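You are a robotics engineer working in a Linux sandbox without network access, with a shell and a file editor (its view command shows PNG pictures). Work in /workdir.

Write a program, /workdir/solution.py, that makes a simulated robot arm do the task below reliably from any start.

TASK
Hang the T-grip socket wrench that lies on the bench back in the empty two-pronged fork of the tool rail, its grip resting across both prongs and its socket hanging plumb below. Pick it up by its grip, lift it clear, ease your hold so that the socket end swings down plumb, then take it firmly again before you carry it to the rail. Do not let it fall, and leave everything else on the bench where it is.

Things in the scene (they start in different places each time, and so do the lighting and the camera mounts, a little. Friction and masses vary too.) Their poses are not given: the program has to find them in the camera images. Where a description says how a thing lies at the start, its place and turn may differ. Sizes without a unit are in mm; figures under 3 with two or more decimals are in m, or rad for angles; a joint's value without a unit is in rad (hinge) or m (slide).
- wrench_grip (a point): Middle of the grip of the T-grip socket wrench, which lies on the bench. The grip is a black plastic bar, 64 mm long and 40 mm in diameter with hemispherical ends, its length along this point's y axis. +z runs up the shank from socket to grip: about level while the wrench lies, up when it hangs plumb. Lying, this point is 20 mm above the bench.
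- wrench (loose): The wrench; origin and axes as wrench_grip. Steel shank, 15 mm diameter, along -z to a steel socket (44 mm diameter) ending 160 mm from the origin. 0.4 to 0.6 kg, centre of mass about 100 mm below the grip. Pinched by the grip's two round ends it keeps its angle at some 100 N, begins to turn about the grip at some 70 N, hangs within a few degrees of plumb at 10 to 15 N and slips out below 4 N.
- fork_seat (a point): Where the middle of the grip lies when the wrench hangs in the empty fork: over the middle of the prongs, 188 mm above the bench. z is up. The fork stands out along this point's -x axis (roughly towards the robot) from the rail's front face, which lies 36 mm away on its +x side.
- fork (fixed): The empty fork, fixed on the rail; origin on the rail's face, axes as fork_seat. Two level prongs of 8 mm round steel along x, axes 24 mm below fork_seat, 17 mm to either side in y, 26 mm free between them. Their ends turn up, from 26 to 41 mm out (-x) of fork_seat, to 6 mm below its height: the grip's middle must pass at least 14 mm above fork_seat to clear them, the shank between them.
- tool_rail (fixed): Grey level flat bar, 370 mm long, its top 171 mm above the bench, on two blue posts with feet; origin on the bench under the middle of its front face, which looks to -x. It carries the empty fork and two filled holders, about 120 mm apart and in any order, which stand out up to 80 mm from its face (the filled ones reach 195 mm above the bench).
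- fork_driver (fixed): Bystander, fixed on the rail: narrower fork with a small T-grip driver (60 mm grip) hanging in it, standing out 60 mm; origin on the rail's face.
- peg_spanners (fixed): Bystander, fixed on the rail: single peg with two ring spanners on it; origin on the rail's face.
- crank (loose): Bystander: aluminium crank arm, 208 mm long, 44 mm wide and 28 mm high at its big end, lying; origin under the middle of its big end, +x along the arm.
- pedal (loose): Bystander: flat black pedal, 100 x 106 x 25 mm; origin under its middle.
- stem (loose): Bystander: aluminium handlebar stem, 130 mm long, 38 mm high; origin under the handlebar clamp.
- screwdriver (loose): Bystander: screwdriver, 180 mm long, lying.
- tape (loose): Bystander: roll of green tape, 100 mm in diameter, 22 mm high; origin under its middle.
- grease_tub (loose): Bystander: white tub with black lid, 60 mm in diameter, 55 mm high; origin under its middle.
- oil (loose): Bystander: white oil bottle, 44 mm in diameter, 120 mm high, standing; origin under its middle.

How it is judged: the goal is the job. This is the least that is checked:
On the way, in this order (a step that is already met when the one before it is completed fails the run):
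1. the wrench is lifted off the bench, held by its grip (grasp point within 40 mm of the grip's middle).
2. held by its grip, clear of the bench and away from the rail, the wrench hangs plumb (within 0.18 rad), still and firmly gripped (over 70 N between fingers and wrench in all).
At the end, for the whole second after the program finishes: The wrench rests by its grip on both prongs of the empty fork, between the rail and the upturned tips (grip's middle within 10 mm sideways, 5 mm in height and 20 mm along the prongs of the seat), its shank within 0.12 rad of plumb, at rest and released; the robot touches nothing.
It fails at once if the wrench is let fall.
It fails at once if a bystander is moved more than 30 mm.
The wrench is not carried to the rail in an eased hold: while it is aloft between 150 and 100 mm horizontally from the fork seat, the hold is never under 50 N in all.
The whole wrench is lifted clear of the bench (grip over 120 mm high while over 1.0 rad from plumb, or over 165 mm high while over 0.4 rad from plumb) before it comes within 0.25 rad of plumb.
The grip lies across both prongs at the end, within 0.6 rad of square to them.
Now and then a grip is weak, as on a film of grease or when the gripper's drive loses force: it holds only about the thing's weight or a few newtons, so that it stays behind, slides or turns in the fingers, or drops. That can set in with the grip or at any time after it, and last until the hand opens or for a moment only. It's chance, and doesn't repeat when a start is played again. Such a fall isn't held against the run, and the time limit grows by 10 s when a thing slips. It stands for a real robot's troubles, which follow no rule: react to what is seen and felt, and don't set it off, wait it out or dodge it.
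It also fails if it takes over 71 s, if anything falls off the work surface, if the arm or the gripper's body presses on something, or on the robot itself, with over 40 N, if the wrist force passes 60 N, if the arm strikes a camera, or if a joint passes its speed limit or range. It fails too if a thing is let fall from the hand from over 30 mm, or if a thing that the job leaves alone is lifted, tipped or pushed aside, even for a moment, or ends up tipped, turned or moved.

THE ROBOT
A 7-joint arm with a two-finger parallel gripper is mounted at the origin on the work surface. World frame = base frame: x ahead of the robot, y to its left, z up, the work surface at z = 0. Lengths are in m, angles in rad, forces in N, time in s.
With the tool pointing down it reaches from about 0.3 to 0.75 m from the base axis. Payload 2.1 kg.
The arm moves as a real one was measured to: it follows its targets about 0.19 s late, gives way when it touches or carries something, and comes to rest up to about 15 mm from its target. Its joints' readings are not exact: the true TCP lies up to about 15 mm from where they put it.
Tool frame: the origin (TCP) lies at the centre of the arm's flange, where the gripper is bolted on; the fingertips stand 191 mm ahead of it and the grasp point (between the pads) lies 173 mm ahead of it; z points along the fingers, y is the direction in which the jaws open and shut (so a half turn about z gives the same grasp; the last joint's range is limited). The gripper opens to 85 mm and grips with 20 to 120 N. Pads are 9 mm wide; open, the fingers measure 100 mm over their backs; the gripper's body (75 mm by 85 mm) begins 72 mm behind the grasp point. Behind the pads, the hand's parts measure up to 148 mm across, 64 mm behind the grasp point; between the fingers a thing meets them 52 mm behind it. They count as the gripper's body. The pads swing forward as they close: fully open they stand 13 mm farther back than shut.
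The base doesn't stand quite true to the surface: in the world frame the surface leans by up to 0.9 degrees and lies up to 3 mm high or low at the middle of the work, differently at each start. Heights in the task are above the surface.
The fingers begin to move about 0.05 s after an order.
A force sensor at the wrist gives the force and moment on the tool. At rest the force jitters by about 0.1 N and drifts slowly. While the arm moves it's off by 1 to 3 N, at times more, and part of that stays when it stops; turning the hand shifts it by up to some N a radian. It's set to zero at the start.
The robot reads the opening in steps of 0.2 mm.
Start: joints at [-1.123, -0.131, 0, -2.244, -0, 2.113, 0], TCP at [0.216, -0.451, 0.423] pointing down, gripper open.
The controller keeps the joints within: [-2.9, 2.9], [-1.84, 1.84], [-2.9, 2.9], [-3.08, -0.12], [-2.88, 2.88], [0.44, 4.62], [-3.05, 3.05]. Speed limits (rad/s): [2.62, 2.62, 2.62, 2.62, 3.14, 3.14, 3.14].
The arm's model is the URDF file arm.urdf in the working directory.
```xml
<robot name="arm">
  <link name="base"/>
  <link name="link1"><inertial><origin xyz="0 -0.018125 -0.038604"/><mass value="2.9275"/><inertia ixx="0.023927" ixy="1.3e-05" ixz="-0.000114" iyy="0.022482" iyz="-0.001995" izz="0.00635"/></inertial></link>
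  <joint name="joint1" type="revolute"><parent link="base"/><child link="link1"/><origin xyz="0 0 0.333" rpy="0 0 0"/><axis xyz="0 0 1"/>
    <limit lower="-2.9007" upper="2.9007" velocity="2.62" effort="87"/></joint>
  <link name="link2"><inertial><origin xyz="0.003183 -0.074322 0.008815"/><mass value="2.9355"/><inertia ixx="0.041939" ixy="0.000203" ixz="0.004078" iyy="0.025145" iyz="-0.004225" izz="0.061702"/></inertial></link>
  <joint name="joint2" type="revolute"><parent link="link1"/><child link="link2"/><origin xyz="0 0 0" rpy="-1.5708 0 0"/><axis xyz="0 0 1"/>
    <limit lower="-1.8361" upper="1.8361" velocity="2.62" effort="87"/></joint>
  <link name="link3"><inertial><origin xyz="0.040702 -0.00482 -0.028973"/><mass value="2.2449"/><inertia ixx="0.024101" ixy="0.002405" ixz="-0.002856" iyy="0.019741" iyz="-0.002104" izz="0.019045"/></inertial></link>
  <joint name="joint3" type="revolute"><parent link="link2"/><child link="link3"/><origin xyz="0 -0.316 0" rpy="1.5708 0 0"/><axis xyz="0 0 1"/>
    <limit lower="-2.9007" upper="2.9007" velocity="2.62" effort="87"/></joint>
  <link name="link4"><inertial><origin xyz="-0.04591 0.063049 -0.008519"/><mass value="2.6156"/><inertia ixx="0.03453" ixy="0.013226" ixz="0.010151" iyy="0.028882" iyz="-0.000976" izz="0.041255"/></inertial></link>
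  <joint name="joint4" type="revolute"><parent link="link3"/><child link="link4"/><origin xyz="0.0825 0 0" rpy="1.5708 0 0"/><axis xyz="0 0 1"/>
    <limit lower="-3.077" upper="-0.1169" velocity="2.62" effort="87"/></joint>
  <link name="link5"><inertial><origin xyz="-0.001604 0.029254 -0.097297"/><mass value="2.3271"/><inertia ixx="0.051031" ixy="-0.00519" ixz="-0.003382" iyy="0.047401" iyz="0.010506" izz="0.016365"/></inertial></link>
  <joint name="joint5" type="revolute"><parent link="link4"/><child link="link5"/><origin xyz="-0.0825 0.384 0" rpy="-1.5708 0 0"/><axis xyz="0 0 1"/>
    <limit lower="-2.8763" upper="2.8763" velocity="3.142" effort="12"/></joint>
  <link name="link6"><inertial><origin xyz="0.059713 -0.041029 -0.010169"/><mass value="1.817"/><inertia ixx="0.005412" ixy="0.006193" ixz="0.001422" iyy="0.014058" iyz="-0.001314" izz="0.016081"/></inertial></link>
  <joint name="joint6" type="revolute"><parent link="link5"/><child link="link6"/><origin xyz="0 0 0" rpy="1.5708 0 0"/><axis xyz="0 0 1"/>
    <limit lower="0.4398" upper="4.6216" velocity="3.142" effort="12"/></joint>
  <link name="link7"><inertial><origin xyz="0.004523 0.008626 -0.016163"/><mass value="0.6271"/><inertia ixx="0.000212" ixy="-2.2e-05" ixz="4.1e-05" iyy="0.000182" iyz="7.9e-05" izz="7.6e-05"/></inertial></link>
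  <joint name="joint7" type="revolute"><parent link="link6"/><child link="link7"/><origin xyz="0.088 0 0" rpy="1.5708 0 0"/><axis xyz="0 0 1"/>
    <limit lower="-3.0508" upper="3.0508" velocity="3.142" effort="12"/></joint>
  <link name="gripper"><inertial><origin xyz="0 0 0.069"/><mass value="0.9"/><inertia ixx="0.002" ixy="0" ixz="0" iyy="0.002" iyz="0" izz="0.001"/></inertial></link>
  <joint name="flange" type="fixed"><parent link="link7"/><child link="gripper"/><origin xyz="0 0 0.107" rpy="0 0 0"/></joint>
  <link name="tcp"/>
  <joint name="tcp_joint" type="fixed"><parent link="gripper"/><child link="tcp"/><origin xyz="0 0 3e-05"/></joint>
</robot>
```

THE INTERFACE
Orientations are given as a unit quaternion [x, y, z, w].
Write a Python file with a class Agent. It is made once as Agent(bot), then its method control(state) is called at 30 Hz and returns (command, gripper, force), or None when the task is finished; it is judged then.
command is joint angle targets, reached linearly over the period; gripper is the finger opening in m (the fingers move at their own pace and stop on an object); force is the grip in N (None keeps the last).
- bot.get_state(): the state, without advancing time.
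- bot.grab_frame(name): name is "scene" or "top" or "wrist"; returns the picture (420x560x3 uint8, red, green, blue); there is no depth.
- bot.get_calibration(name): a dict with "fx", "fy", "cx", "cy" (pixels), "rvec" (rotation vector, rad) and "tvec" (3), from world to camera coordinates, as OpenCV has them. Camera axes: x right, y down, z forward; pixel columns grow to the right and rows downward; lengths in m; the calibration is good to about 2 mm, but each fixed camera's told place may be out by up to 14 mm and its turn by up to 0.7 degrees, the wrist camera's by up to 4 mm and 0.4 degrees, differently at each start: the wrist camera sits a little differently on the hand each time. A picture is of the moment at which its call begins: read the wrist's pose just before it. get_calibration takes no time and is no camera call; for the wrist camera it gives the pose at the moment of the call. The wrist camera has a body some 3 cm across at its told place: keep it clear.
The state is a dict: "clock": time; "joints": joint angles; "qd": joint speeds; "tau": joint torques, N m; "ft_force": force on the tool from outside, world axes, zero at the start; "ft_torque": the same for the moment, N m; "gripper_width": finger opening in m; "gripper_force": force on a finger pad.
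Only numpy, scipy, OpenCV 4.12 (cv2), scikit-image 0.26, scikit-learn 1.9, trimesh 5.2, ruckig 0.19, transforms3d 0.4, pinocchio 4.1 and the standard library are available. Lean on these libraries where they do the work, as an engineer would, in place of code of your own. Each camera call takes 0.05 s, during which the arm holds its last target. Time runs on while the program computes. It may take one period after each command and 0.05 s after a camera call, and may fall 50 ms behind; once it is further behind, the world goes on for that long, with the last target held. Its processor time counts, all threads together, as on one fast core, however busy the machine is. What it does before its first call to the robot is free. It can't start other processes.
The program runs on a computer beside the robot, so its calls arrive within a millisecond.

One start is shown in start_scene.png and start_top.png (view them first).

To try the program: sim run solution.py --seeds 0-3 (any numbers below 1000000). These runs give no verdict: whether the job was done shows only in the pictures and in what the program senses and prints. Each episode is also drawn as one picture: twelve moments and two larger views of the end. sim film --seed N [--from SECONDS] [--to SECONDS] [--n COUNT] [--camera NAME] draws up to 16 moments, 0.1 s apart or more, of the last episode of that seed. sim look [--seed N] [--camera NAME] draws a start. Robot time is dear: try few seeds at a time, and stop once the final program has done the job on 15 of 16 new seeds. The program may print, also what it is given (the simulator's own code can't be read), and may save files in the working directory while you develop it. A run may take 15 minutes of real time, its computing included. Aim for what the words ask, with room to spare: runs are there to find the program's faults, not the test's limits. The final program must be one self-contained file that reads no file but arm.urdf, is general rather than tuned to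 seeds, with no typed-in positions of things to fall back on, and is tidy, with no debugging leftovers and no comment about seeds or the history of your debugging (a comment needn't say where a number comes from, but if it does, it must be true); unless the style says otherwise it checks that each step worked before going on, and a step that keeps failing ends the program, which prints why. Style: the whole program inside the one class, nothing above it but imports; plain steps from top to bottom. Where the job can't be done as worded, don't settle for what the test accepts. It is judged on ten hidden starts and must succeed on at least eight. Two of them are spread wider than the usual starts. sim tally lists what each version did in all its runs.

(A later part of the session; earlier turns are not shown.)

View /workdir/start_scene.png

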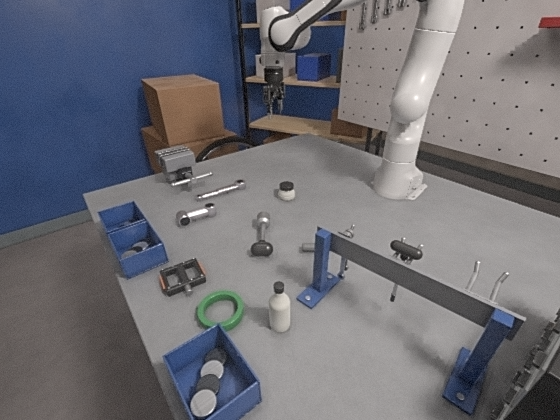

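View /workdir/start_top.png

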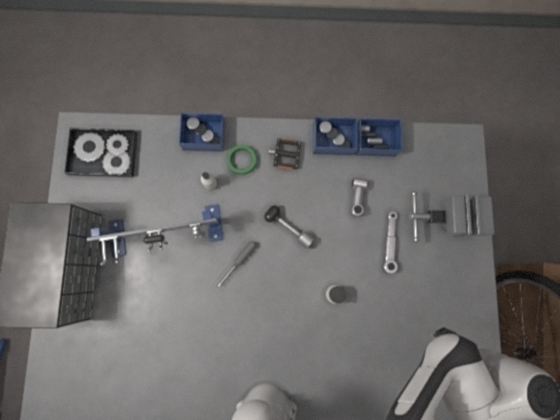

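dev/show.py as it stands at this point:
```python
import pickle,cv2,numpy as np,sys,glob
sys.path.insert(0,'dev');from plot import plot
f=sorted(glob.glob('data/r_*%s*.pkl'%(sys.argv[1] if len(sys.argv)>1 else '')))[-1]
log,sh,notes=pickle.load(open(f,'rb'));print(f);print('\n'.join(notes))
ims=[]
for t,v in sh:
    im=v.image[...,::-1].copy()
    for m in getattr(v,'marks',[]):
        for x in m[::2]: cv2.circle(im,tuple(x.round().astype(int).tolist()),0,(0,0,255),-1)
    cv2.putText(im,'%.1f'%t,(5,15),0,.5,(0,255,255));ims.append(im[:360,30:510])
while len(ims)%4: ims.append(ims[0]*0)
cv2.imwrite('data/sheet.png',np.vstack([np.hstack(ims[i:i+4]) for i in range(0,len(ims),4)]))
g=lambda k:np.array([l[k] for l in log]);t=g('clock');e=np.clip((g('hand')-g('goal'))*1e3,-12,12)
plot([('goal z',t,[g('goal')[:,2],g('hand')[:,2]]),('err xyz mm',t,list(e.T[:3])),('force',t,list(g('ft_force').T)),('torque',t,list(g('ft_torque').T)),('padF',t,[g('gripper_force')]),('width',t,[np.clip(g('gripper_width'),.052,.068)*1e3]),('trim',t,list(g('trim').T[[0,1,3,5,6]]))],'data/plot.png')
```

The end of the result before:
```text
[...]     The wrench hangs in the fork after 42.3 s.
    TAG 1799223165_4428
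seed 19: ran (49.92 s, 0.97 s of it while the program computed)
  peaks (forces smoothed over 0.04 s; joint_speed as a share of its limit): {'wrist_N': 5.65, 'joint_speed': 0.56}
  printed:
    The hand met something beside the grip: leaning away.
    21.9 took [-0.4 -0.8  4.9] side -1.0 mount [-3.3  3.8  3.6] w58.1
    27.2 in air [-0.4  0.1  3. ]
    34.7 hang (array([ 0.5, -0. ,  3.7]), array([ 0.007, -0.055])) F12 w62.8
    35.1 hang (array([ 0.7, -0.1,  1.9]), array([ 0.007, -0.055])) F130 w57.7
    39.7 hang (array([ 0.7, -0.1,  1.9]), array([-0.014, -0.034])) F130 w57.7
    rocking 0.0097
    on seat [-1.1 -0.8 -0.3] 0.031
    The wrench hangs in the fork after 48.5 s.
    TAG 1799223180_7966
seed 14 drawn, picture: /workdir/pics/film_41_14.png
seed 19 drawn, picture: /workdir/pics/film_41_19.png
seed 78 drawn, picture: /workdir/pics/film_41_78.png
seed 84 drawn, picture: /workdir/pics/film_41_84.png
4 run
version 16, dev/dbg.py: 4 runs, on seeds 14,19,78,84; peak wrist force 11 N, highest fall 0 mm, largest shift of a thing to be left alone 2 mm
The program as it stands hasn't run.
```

```bash
cd /workdir && python dev/show.py 1799223165 | sed -n 1,16p; python dev/show.py 1799223191 | sed -n 1,26p;  python - <<'E'
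import pickle,glob,numpy as np
np.set_printoptions(suppress=True,linewidth=200)
for tag,a,b in (('1799223191',12.9,14.1),('1799223165',9.5,17)):
    log,sh,notes=pickle.load(open(glob.glob('/workdir/data/r_%s*'%tag)[0],'rb'));p=None
    for i,l in enumerate(log):
        if a<l['clock']<b and (i%(2 if b<15 else 8)==0): print('%.2f'%l['clock'],((l['hand']-l['goal'])*1e3).round(1),l['ft_force'].round(1),l['ft_torque'].round(2),'%.0f %.1f'%(l['gripper_force'],l['gripper_width']*1e3))
    print()
E
```

View /workdir/data/sheet.png

```text
data/r_1799223165_4428.pkl
  0.0 guess pad_outline 0.67
  0.0 fit pad_outline [ 0.2178 -0.4549  0.248  -1.123 ] q0.98 inhand [ 4.1 -0.7 -1.9] -0.000 
  0.0 >find_fork
  3.7 guess fork_outline 0.40
  3.7 fit fork_outline [0.6106 0.1099 0.1911 0.3073] q0.67 inhand [-105.9  125.8 -111. ] 0.049 
  3.7 >find_wrench
  6.6 find_grip [ 0.4664 -0.1445  0.0243 -0.9081] (array([   6.6,  -12.2, -252.4]), '')
  8.0 find_grip [ 0.4661 -0.1439  0.0264 -0.9109] (array([   3.2,    4.7, -102.6]), '')
  8.0 >pick_up
 10.1 find_grip [ 0.4661 -0.1438  0.0262 -0.9042] (array([ -3.3,  -2.8, -49.2]), '')
 13.4 find_grip [ 0.4657 -0.1432  0.0274 -0.9062] (array([-1.3, -0.9,  8.4]), '')
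 14.8 find_grip [ 0.4658 -0.1433  0.0272 -0.905 ] (array([ 0.8, -0.1,  4.8]), '')
 15.5 find_grip [ 0.4659 -0.1434  0.0271 -0.8995] (array([ 1. , -0.1,  4.6]), '')
 16.5 find_grip [ 0.4659 -0.1434  0.0271 -0.8974] (array([ 1. , -0.1,  4.6]), '')
 17.1 >lift_clear
data/r_1799223191_6457.pkl
  0.0 guess pad_outline 0.67
  0.0 fit pad_outline [ 0.2166 -0.4555  0.2459 -1.123 ] q0.98 inhand [ 4.1 -2.  -4. ] -0.000 
  0.0 >find_fork
  2.9 guess fork_outline 0.45
  2.9 fit fork_outline [0.4518 0.2771 0.1927 0.3792] q0.61 inhand [-100.8 -106.6 -113.7] -0.091 
  2.9 >find_wrench
  6.5 find_grip [ 0.6361 -0.2456  0.023  -1.8127] (array([  -2.5,  -18.6, -237.7]), '')
  8.3 find_grip [ 0.6359 -0.2445  0.0262 -1.8242] (array([  2.8,  -6.7, -96.4]), '')
  8.3 >pick_up
 10.2 find_grip [ 0.6356 -0.2444  0.028  -1.8248] (array([ -1.6,   0.5, -41.9]), '')
 13.0 find_grip [ 0.6354 -0.244   0.0287 -1.8215] (array([0. , 0.2, 7. ]), '')
 14.1 >back_off
 16.5 find_grip None None
 16.5 find_grip None None
 18.9 >find_wrench
 21.2 find_grip [ 0.6373 -0.2458  0.0198 -1.8307] (array([ -19.4,  -19.5, -246. ]), '')
 22.8 find_grip [ 0.6368 -0.2446  0.0257 -1.8288] (array([  1.8,  -7.3, -99.6]), '')
 22.8 >pick_up
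 24.6 find_grip [ 0.6363 -0.2444  0.0276 -1.8274] (array([  0.8,   3.8, -48.6]), '')
 27.5 find_grip [ 0.636  -0.2443  0.0288 -1.8208] (array([0.6, 0.9, 7.2]), '')
 28.1 >lift_clear
 32.8 guess grip_outline 0.62
 32.8 fit grip_outline [ 0.4776 -0.2626  0.3057  1.1885] q0.92 inhand [-0.1 -0.1  6.9] 0.016 
 32.8 >swing_plumb
 39.7 guess grip_outline 0.62
12.92 [ 0.1  0.3 -1.3 -1.6] [7.5 0.8 0.3] [-0.06 -0.06  0.14] 0 85.0
12.98 [ 0.1  0.3 -1.3 -1.6] [ 7.5  0.9 -0. ] [-0.04 -0.05  0.14] 0 85.0
13.15 [ 0.1  0.3 -1.3 -1.6] [7.6 0.7 0.1] [-0.05 -0.06  0.14] 0 85.0
13.22 [ 0.1  0.3 -1.2 -1.6] [ 7.7  0.7 -0.2] [-0.06 -0.07  0.14] 0 79.0
13.28 [ 0.1  0.3 -1.2 -1.6] [ 7.6  0.8 -0.1] [-0.04 -0.05  0.14] 0 69.0
13.35 [ 0.2  0.3 -0.3 -1.6] [7.5 0.9 0.7] [ 0.   -0.03  0.01] 86 60.1
13.42 [ 0.8  0.   1.1 -1.7] [ 7.8  0.9 -1. ] [ 0.   -0.05  0.13] 128 58.7
13.48 [ 0.6  0.1  0.7 -1.7] [ 8.3  0.9 -1.2] [-0.03 -0.26  0.23] 128 58.7
13.55 [ 0.6  0.1  0.6 -1.7] [7.  1.3 2. ] [0.17 0.2  0.07] 128 58.7
13.62 [ 0.5  0.1  0.4 -1.7] [ 7.5  0.8 -1. ] [-0.05 -0.08  0.15] 31 62.0
13.68 [ 0.2  0.2 -0.2 -1.7] [ 7.8  1.3 -0.2] [ 0.12 -0.15  0.14] 24 62.2
13.75 [ 0.2  0.2 -0.3 -1.7] [7.9 1.2 0.7] [ 0.09 -0.13  0.13] 23 62.4
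13.82 [ 0.2  0.2 -0.3 -1.7] [7.9 1.2 0.4] [ 0.06 -0.12  0.13] 23 62.4
13.88 [ 0.2  0.2 -0.3 -1.7] [7.7 1.3 0.5] [ 0.06 -0.11  0.12] 23 62.4
13.95 [ 0.2  0.2 -0.3 -1.7] [7.7 1.4 0.5] [ 0.08 -0.11  0.13] 23 62.4
14.02 [ 0.2  0.2 -0.3 -1.7] [7.6 1.2 0.6] [ 0.08 -0.12  0.13] 23 62.4
14.08 [ 0.2  0.2 -0.3 -1.7] [8.  1.4 0.4] [ 0.09 -0.12  0.13] 23 62.4

9.75 [ 4.5 -0.8 -1.5  5.2] [-0.1  0.  -0.1] [ 0.03  0.03 -0.  ] 0 85.0
10.02 [ 4.5 -0.8 -0.7  3.7] [ 0.1 -0.  -0.2] [ 0.02  0.01 -0.  ] 0 85.0
10.33 [ 2.4 -0.2  3.7  1.1] [ 0.2 -0.1 -0.2] [ 0.03  0.02 -0.  ] 0 85.0
10.60 [-3.9  1.7 11.5 -0.8] [ 0.1 -0.2  0.4] [ 0.03  0.01 -0.  ] 0 85.0
10.87 [-6.3  2.4 10.6 -2.7] [ 0.1  0.2 -0.3] [ 0.01 -0.    0.  ] 0 85.0
11.13 [-1.4  0.9 14.  -4.6] [-0.3  0.5  0.3] [ 0.03  0.03 -0.  ] 0 85.0
11.40 [ 7.5 -1.9 11.  -4.9] [0.2 0.1 0.2] [0.02 0.02 0.  ] 0 85.0
11.67 [ 7.4 -1.8  5.4 -3. ] [ 0.2 -0.1  0.2] [0.03 0.02 0.01] 0 85.0
11.93 [ 5.5 -1.2  2.1 -0.8] [ 0.1  0.3 -0.2] [0.02 0.02 0.01] 0 85.0
12.20 [ 3.5 -0.6 -1.1 -0. ] [ 0.2 -0.  -0.2] [ 0.02  0.01 -0.  ] 0 85.0
12.47 [ 2.3 -0.3 -3.   0.2] [ 0.3 -0.   0. ] [ 0.02 -0.   -0.  ] 0 85.0
12.73 [ 0.6  0.3 -3.9  0.2] [ 0.1  0.  -0. ] [ 0.03 -0.   -0.  ] 0 85.0
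13.00 [ 0.6  0.3 -3.9  0.2] [0.2 0.  0.2] [ 0.01 -0.   -0.  ] 0 85.0
13.27 [ 0.9  0.2 -2.9  0.2] [ 0.   0.2 -0.1] [ 0.02 -0.   -0.  ] 0 85.0
13.64 [ 1.4 -0.4 -2.7  2. ] [-0.1  0.2  0.3] [ 0.01 -0.   -0.  ] 0 85.0
13.91 [ 1.2 -0.1 -1.8  2.8] [ 0.3 -0.1  0. ] [ 0.02 -0.   -0.01] 0 85.0
14.18 [ 0.1  0.4 -0.9  3.2] [ 0.2 -0.  -0.3] [0.01 0.   0.  ] 0 85.0
14.44 [-0.7  0.7 -0.7  3.2] [ 0.3  0.2 -0.3] [ 0.02 -0.01 -0.  ] 0 85.0
14.71 [-0.4  0.6 -0.   3.2] [ 0.  -0.1 -0. ] [ 0.02  0.   -0.  ] 0 85.0
15.07 [-0.5  0.7  0.3  2. ] [ 0.2  0.  -0.3] [ 0.01  0.   -0.  ] 0 85.0
15.34 [-0.5  0.7  0.2  2. ] [-0.1 -0.  -0.2] [ 0.01 -0.   -0.  ] 0 85.0
15.71 [-0.6  0.8  0.4 -3.5] [ 0.2  0.1 -0.2] [ 0.02  0.01 -0.01] 0 85.0
15.97 [-0.6  0.8  0.4 -3.4] [ 0.1  0.1 -0.2] [ 0.01  0.01 -0.  ] 0 85.0
16.24 [-0.6  0.8  0.4 -1.3] [ 0.4 -0.  -0.1] [0.02 0.01 0.  ] 0 85.0
16.62 [-0.6  0.8  0.4 -0.4] [ 0.2  0.  -0.1] [0.01 0.01 0.  ] 0 85.0
16.88 [ 0.7  0.6  3.1 -0.1] [-0.3 -0.4 -0.5] [-0.    0.18 -0.07] 128 58.1
```

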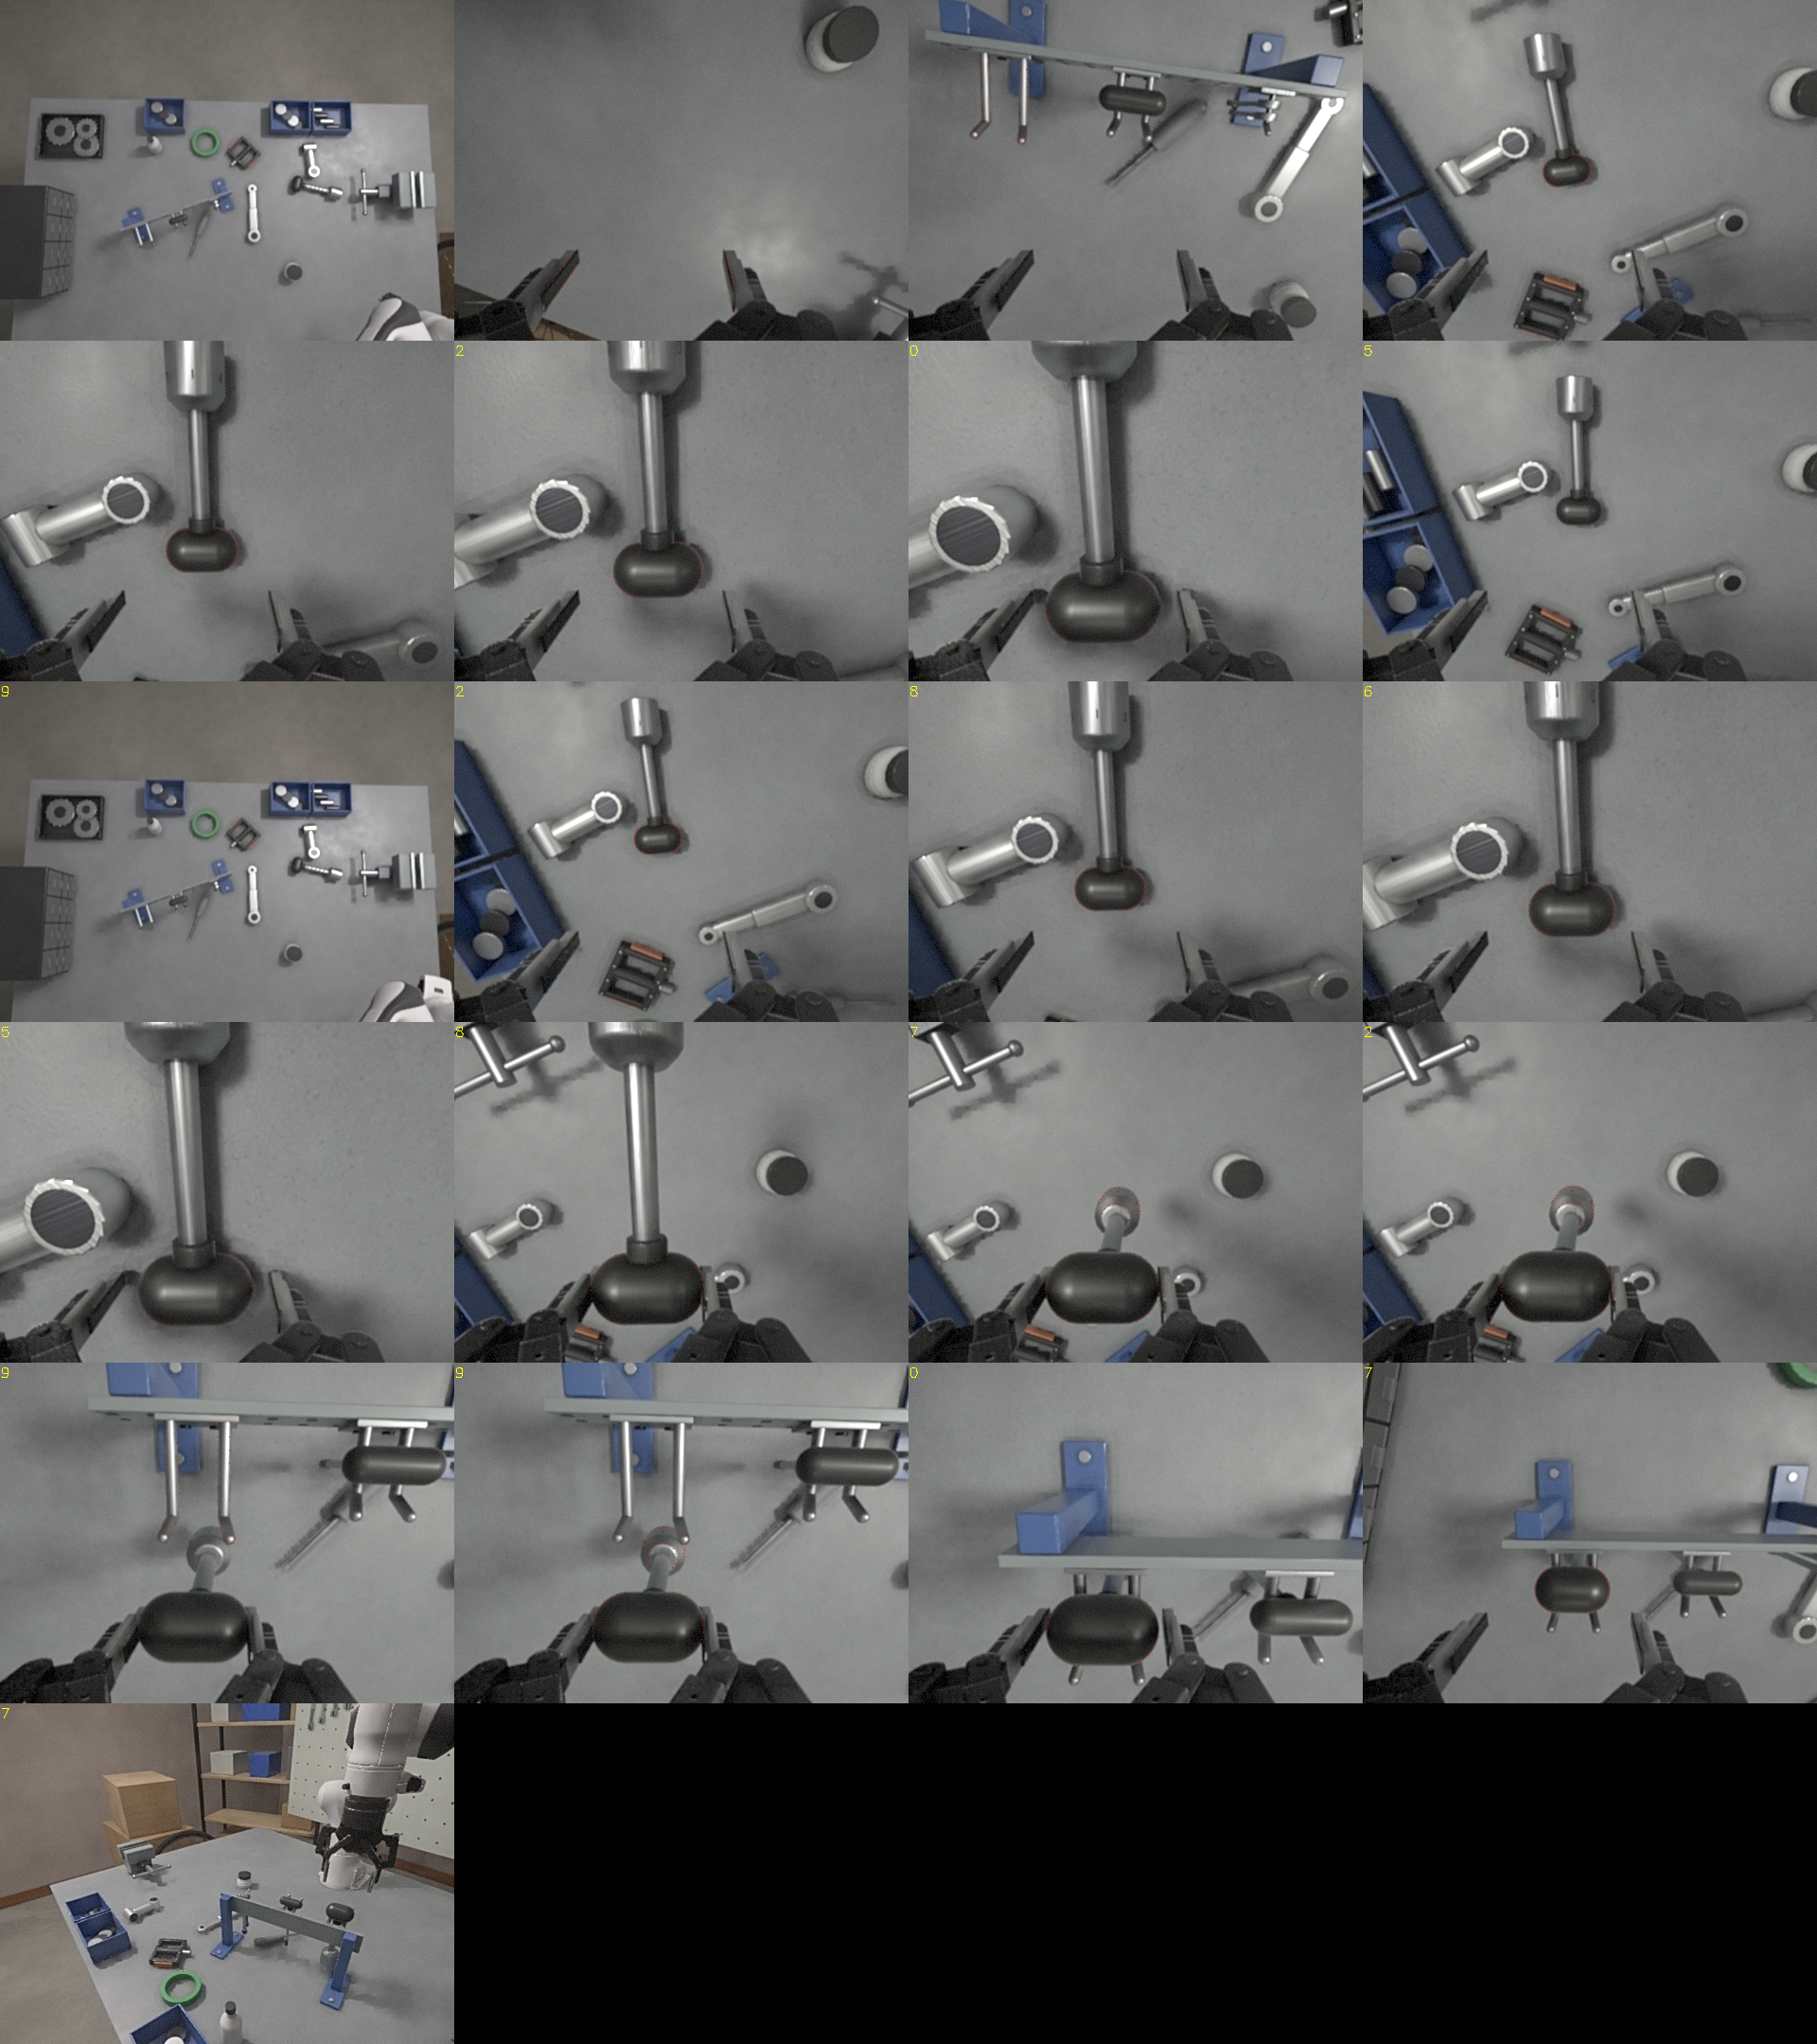

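```bash
cd /workdir && cat > dev/moved.py <<'E'
import sys,cv2,numpy as np,subprocess,re
out=[]
for s in sys.argv[1:]:
    p=re.search(r'/workdir/pics/\S+png',subprocess.run(f'sim film --seed {s} --from 0 --n 2 --camera top',shell=True,capture_output=True,text=True).stdout).group(0)
    im=cv2.imread(p);print(s,im.shape);out.append(im)
cv2.imwrite('data/sheet.png',np.vstack(out))
E
sim film --seed 14 --from 10 --to 20 --n 12 --camera wrist; sim film --seed 78 --from 8 --to 15 --n 12 --camera wrist
```

```text
picture: /workdir/pics/part_7_14.png
picture: /workdir/pics/part_8_78.png
```

View /workdir/pics/part_7_14.png

View /workdir/pics/part_8_78.png

```bash
cd /workdir && python - <<'E'
import pickle,glob,numpy as np,cv2
ims=[]
for tag in ('1799223157','1799223165','1799223180','1799223191'):
    log,sh,notes=pickle.load(open(glob.glob('/workdir/data/r_%s*'%tag)[0],'rb'))
    print(tag,[ '%.1f'%t for t,v in sh])
E
ls -t pics | head -12
```

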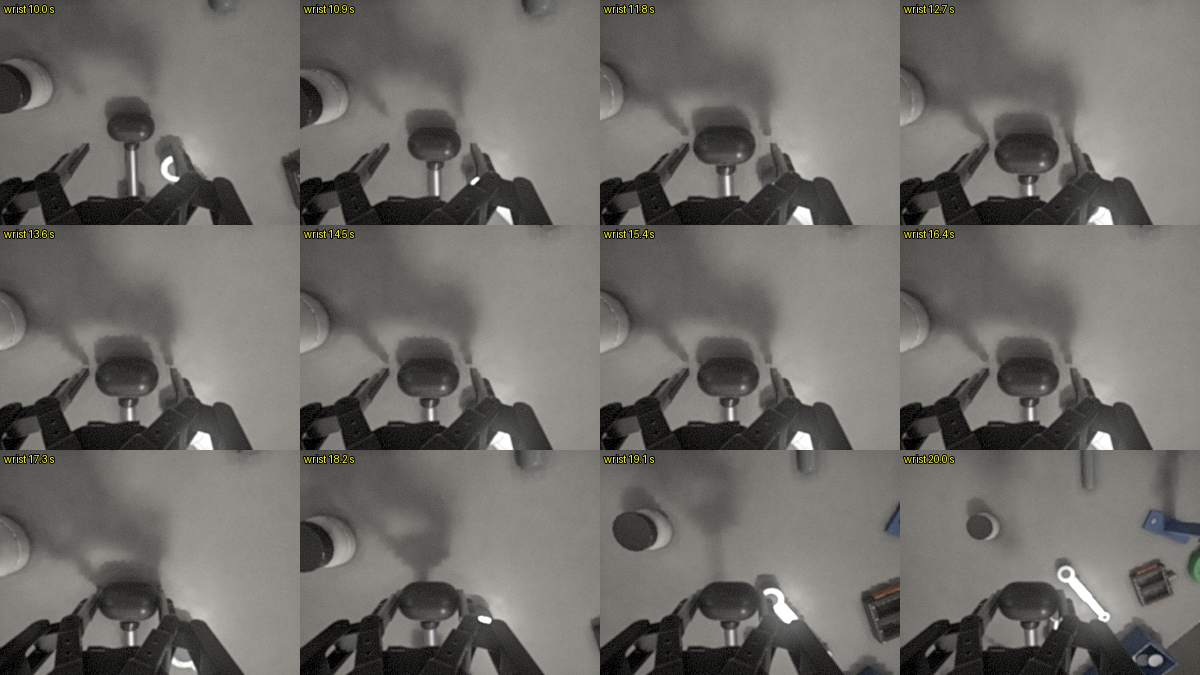

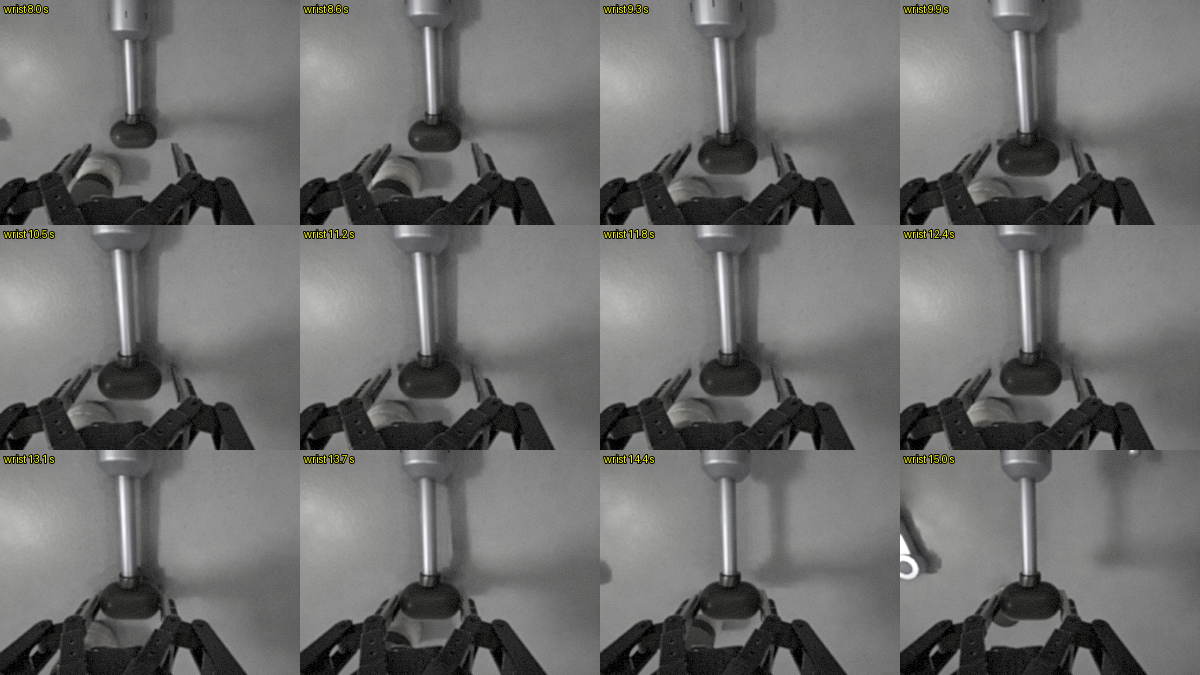

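```text
1799223157 ['0.0', '0.0', '2.9', '4.8', '6.1', '7.9', '11.1', '12.3', '17.5', '24.8', '25.3', '28.2', '28.2', '35.4', '37.1', '37.1']
1799223165 ['0.0', '0.0', '3.7', '6.6', '8.0', '10.1', '13.4', '14.8', '15.5', '16.5', '21.6', '30.5', '30.9', '33.9', '33.9', '40.6', '42.3', '42.3']
1799223180 ['0.0', '0.0', '3.7', '7.5', '9.0', '10.9', '16.2', '19.6', '21.3', '27.2', '34.7', '35.1', '39.7', '39.7', '46.8', '48.5', '48.5']
1799223191 ['0.0', '0.0', '2.9', '6.5', '8.3', '10.2', '13.0', '16.5', '18.9', '21.2', '22.8', '24.6', '27.5', '32.8', '39.7', '40.2', '43.9', '43.9', '51.0', '52.7', '52.7']
part_8_78.png
part_7_14.png
film_41_84.png
film_41_78.png
film_41_19.png
film_41_14.png
part_6_31.png
film_37_95.png
film_37_44.png
film_37_31.png
film_37_26.png
film_33_97.png
```

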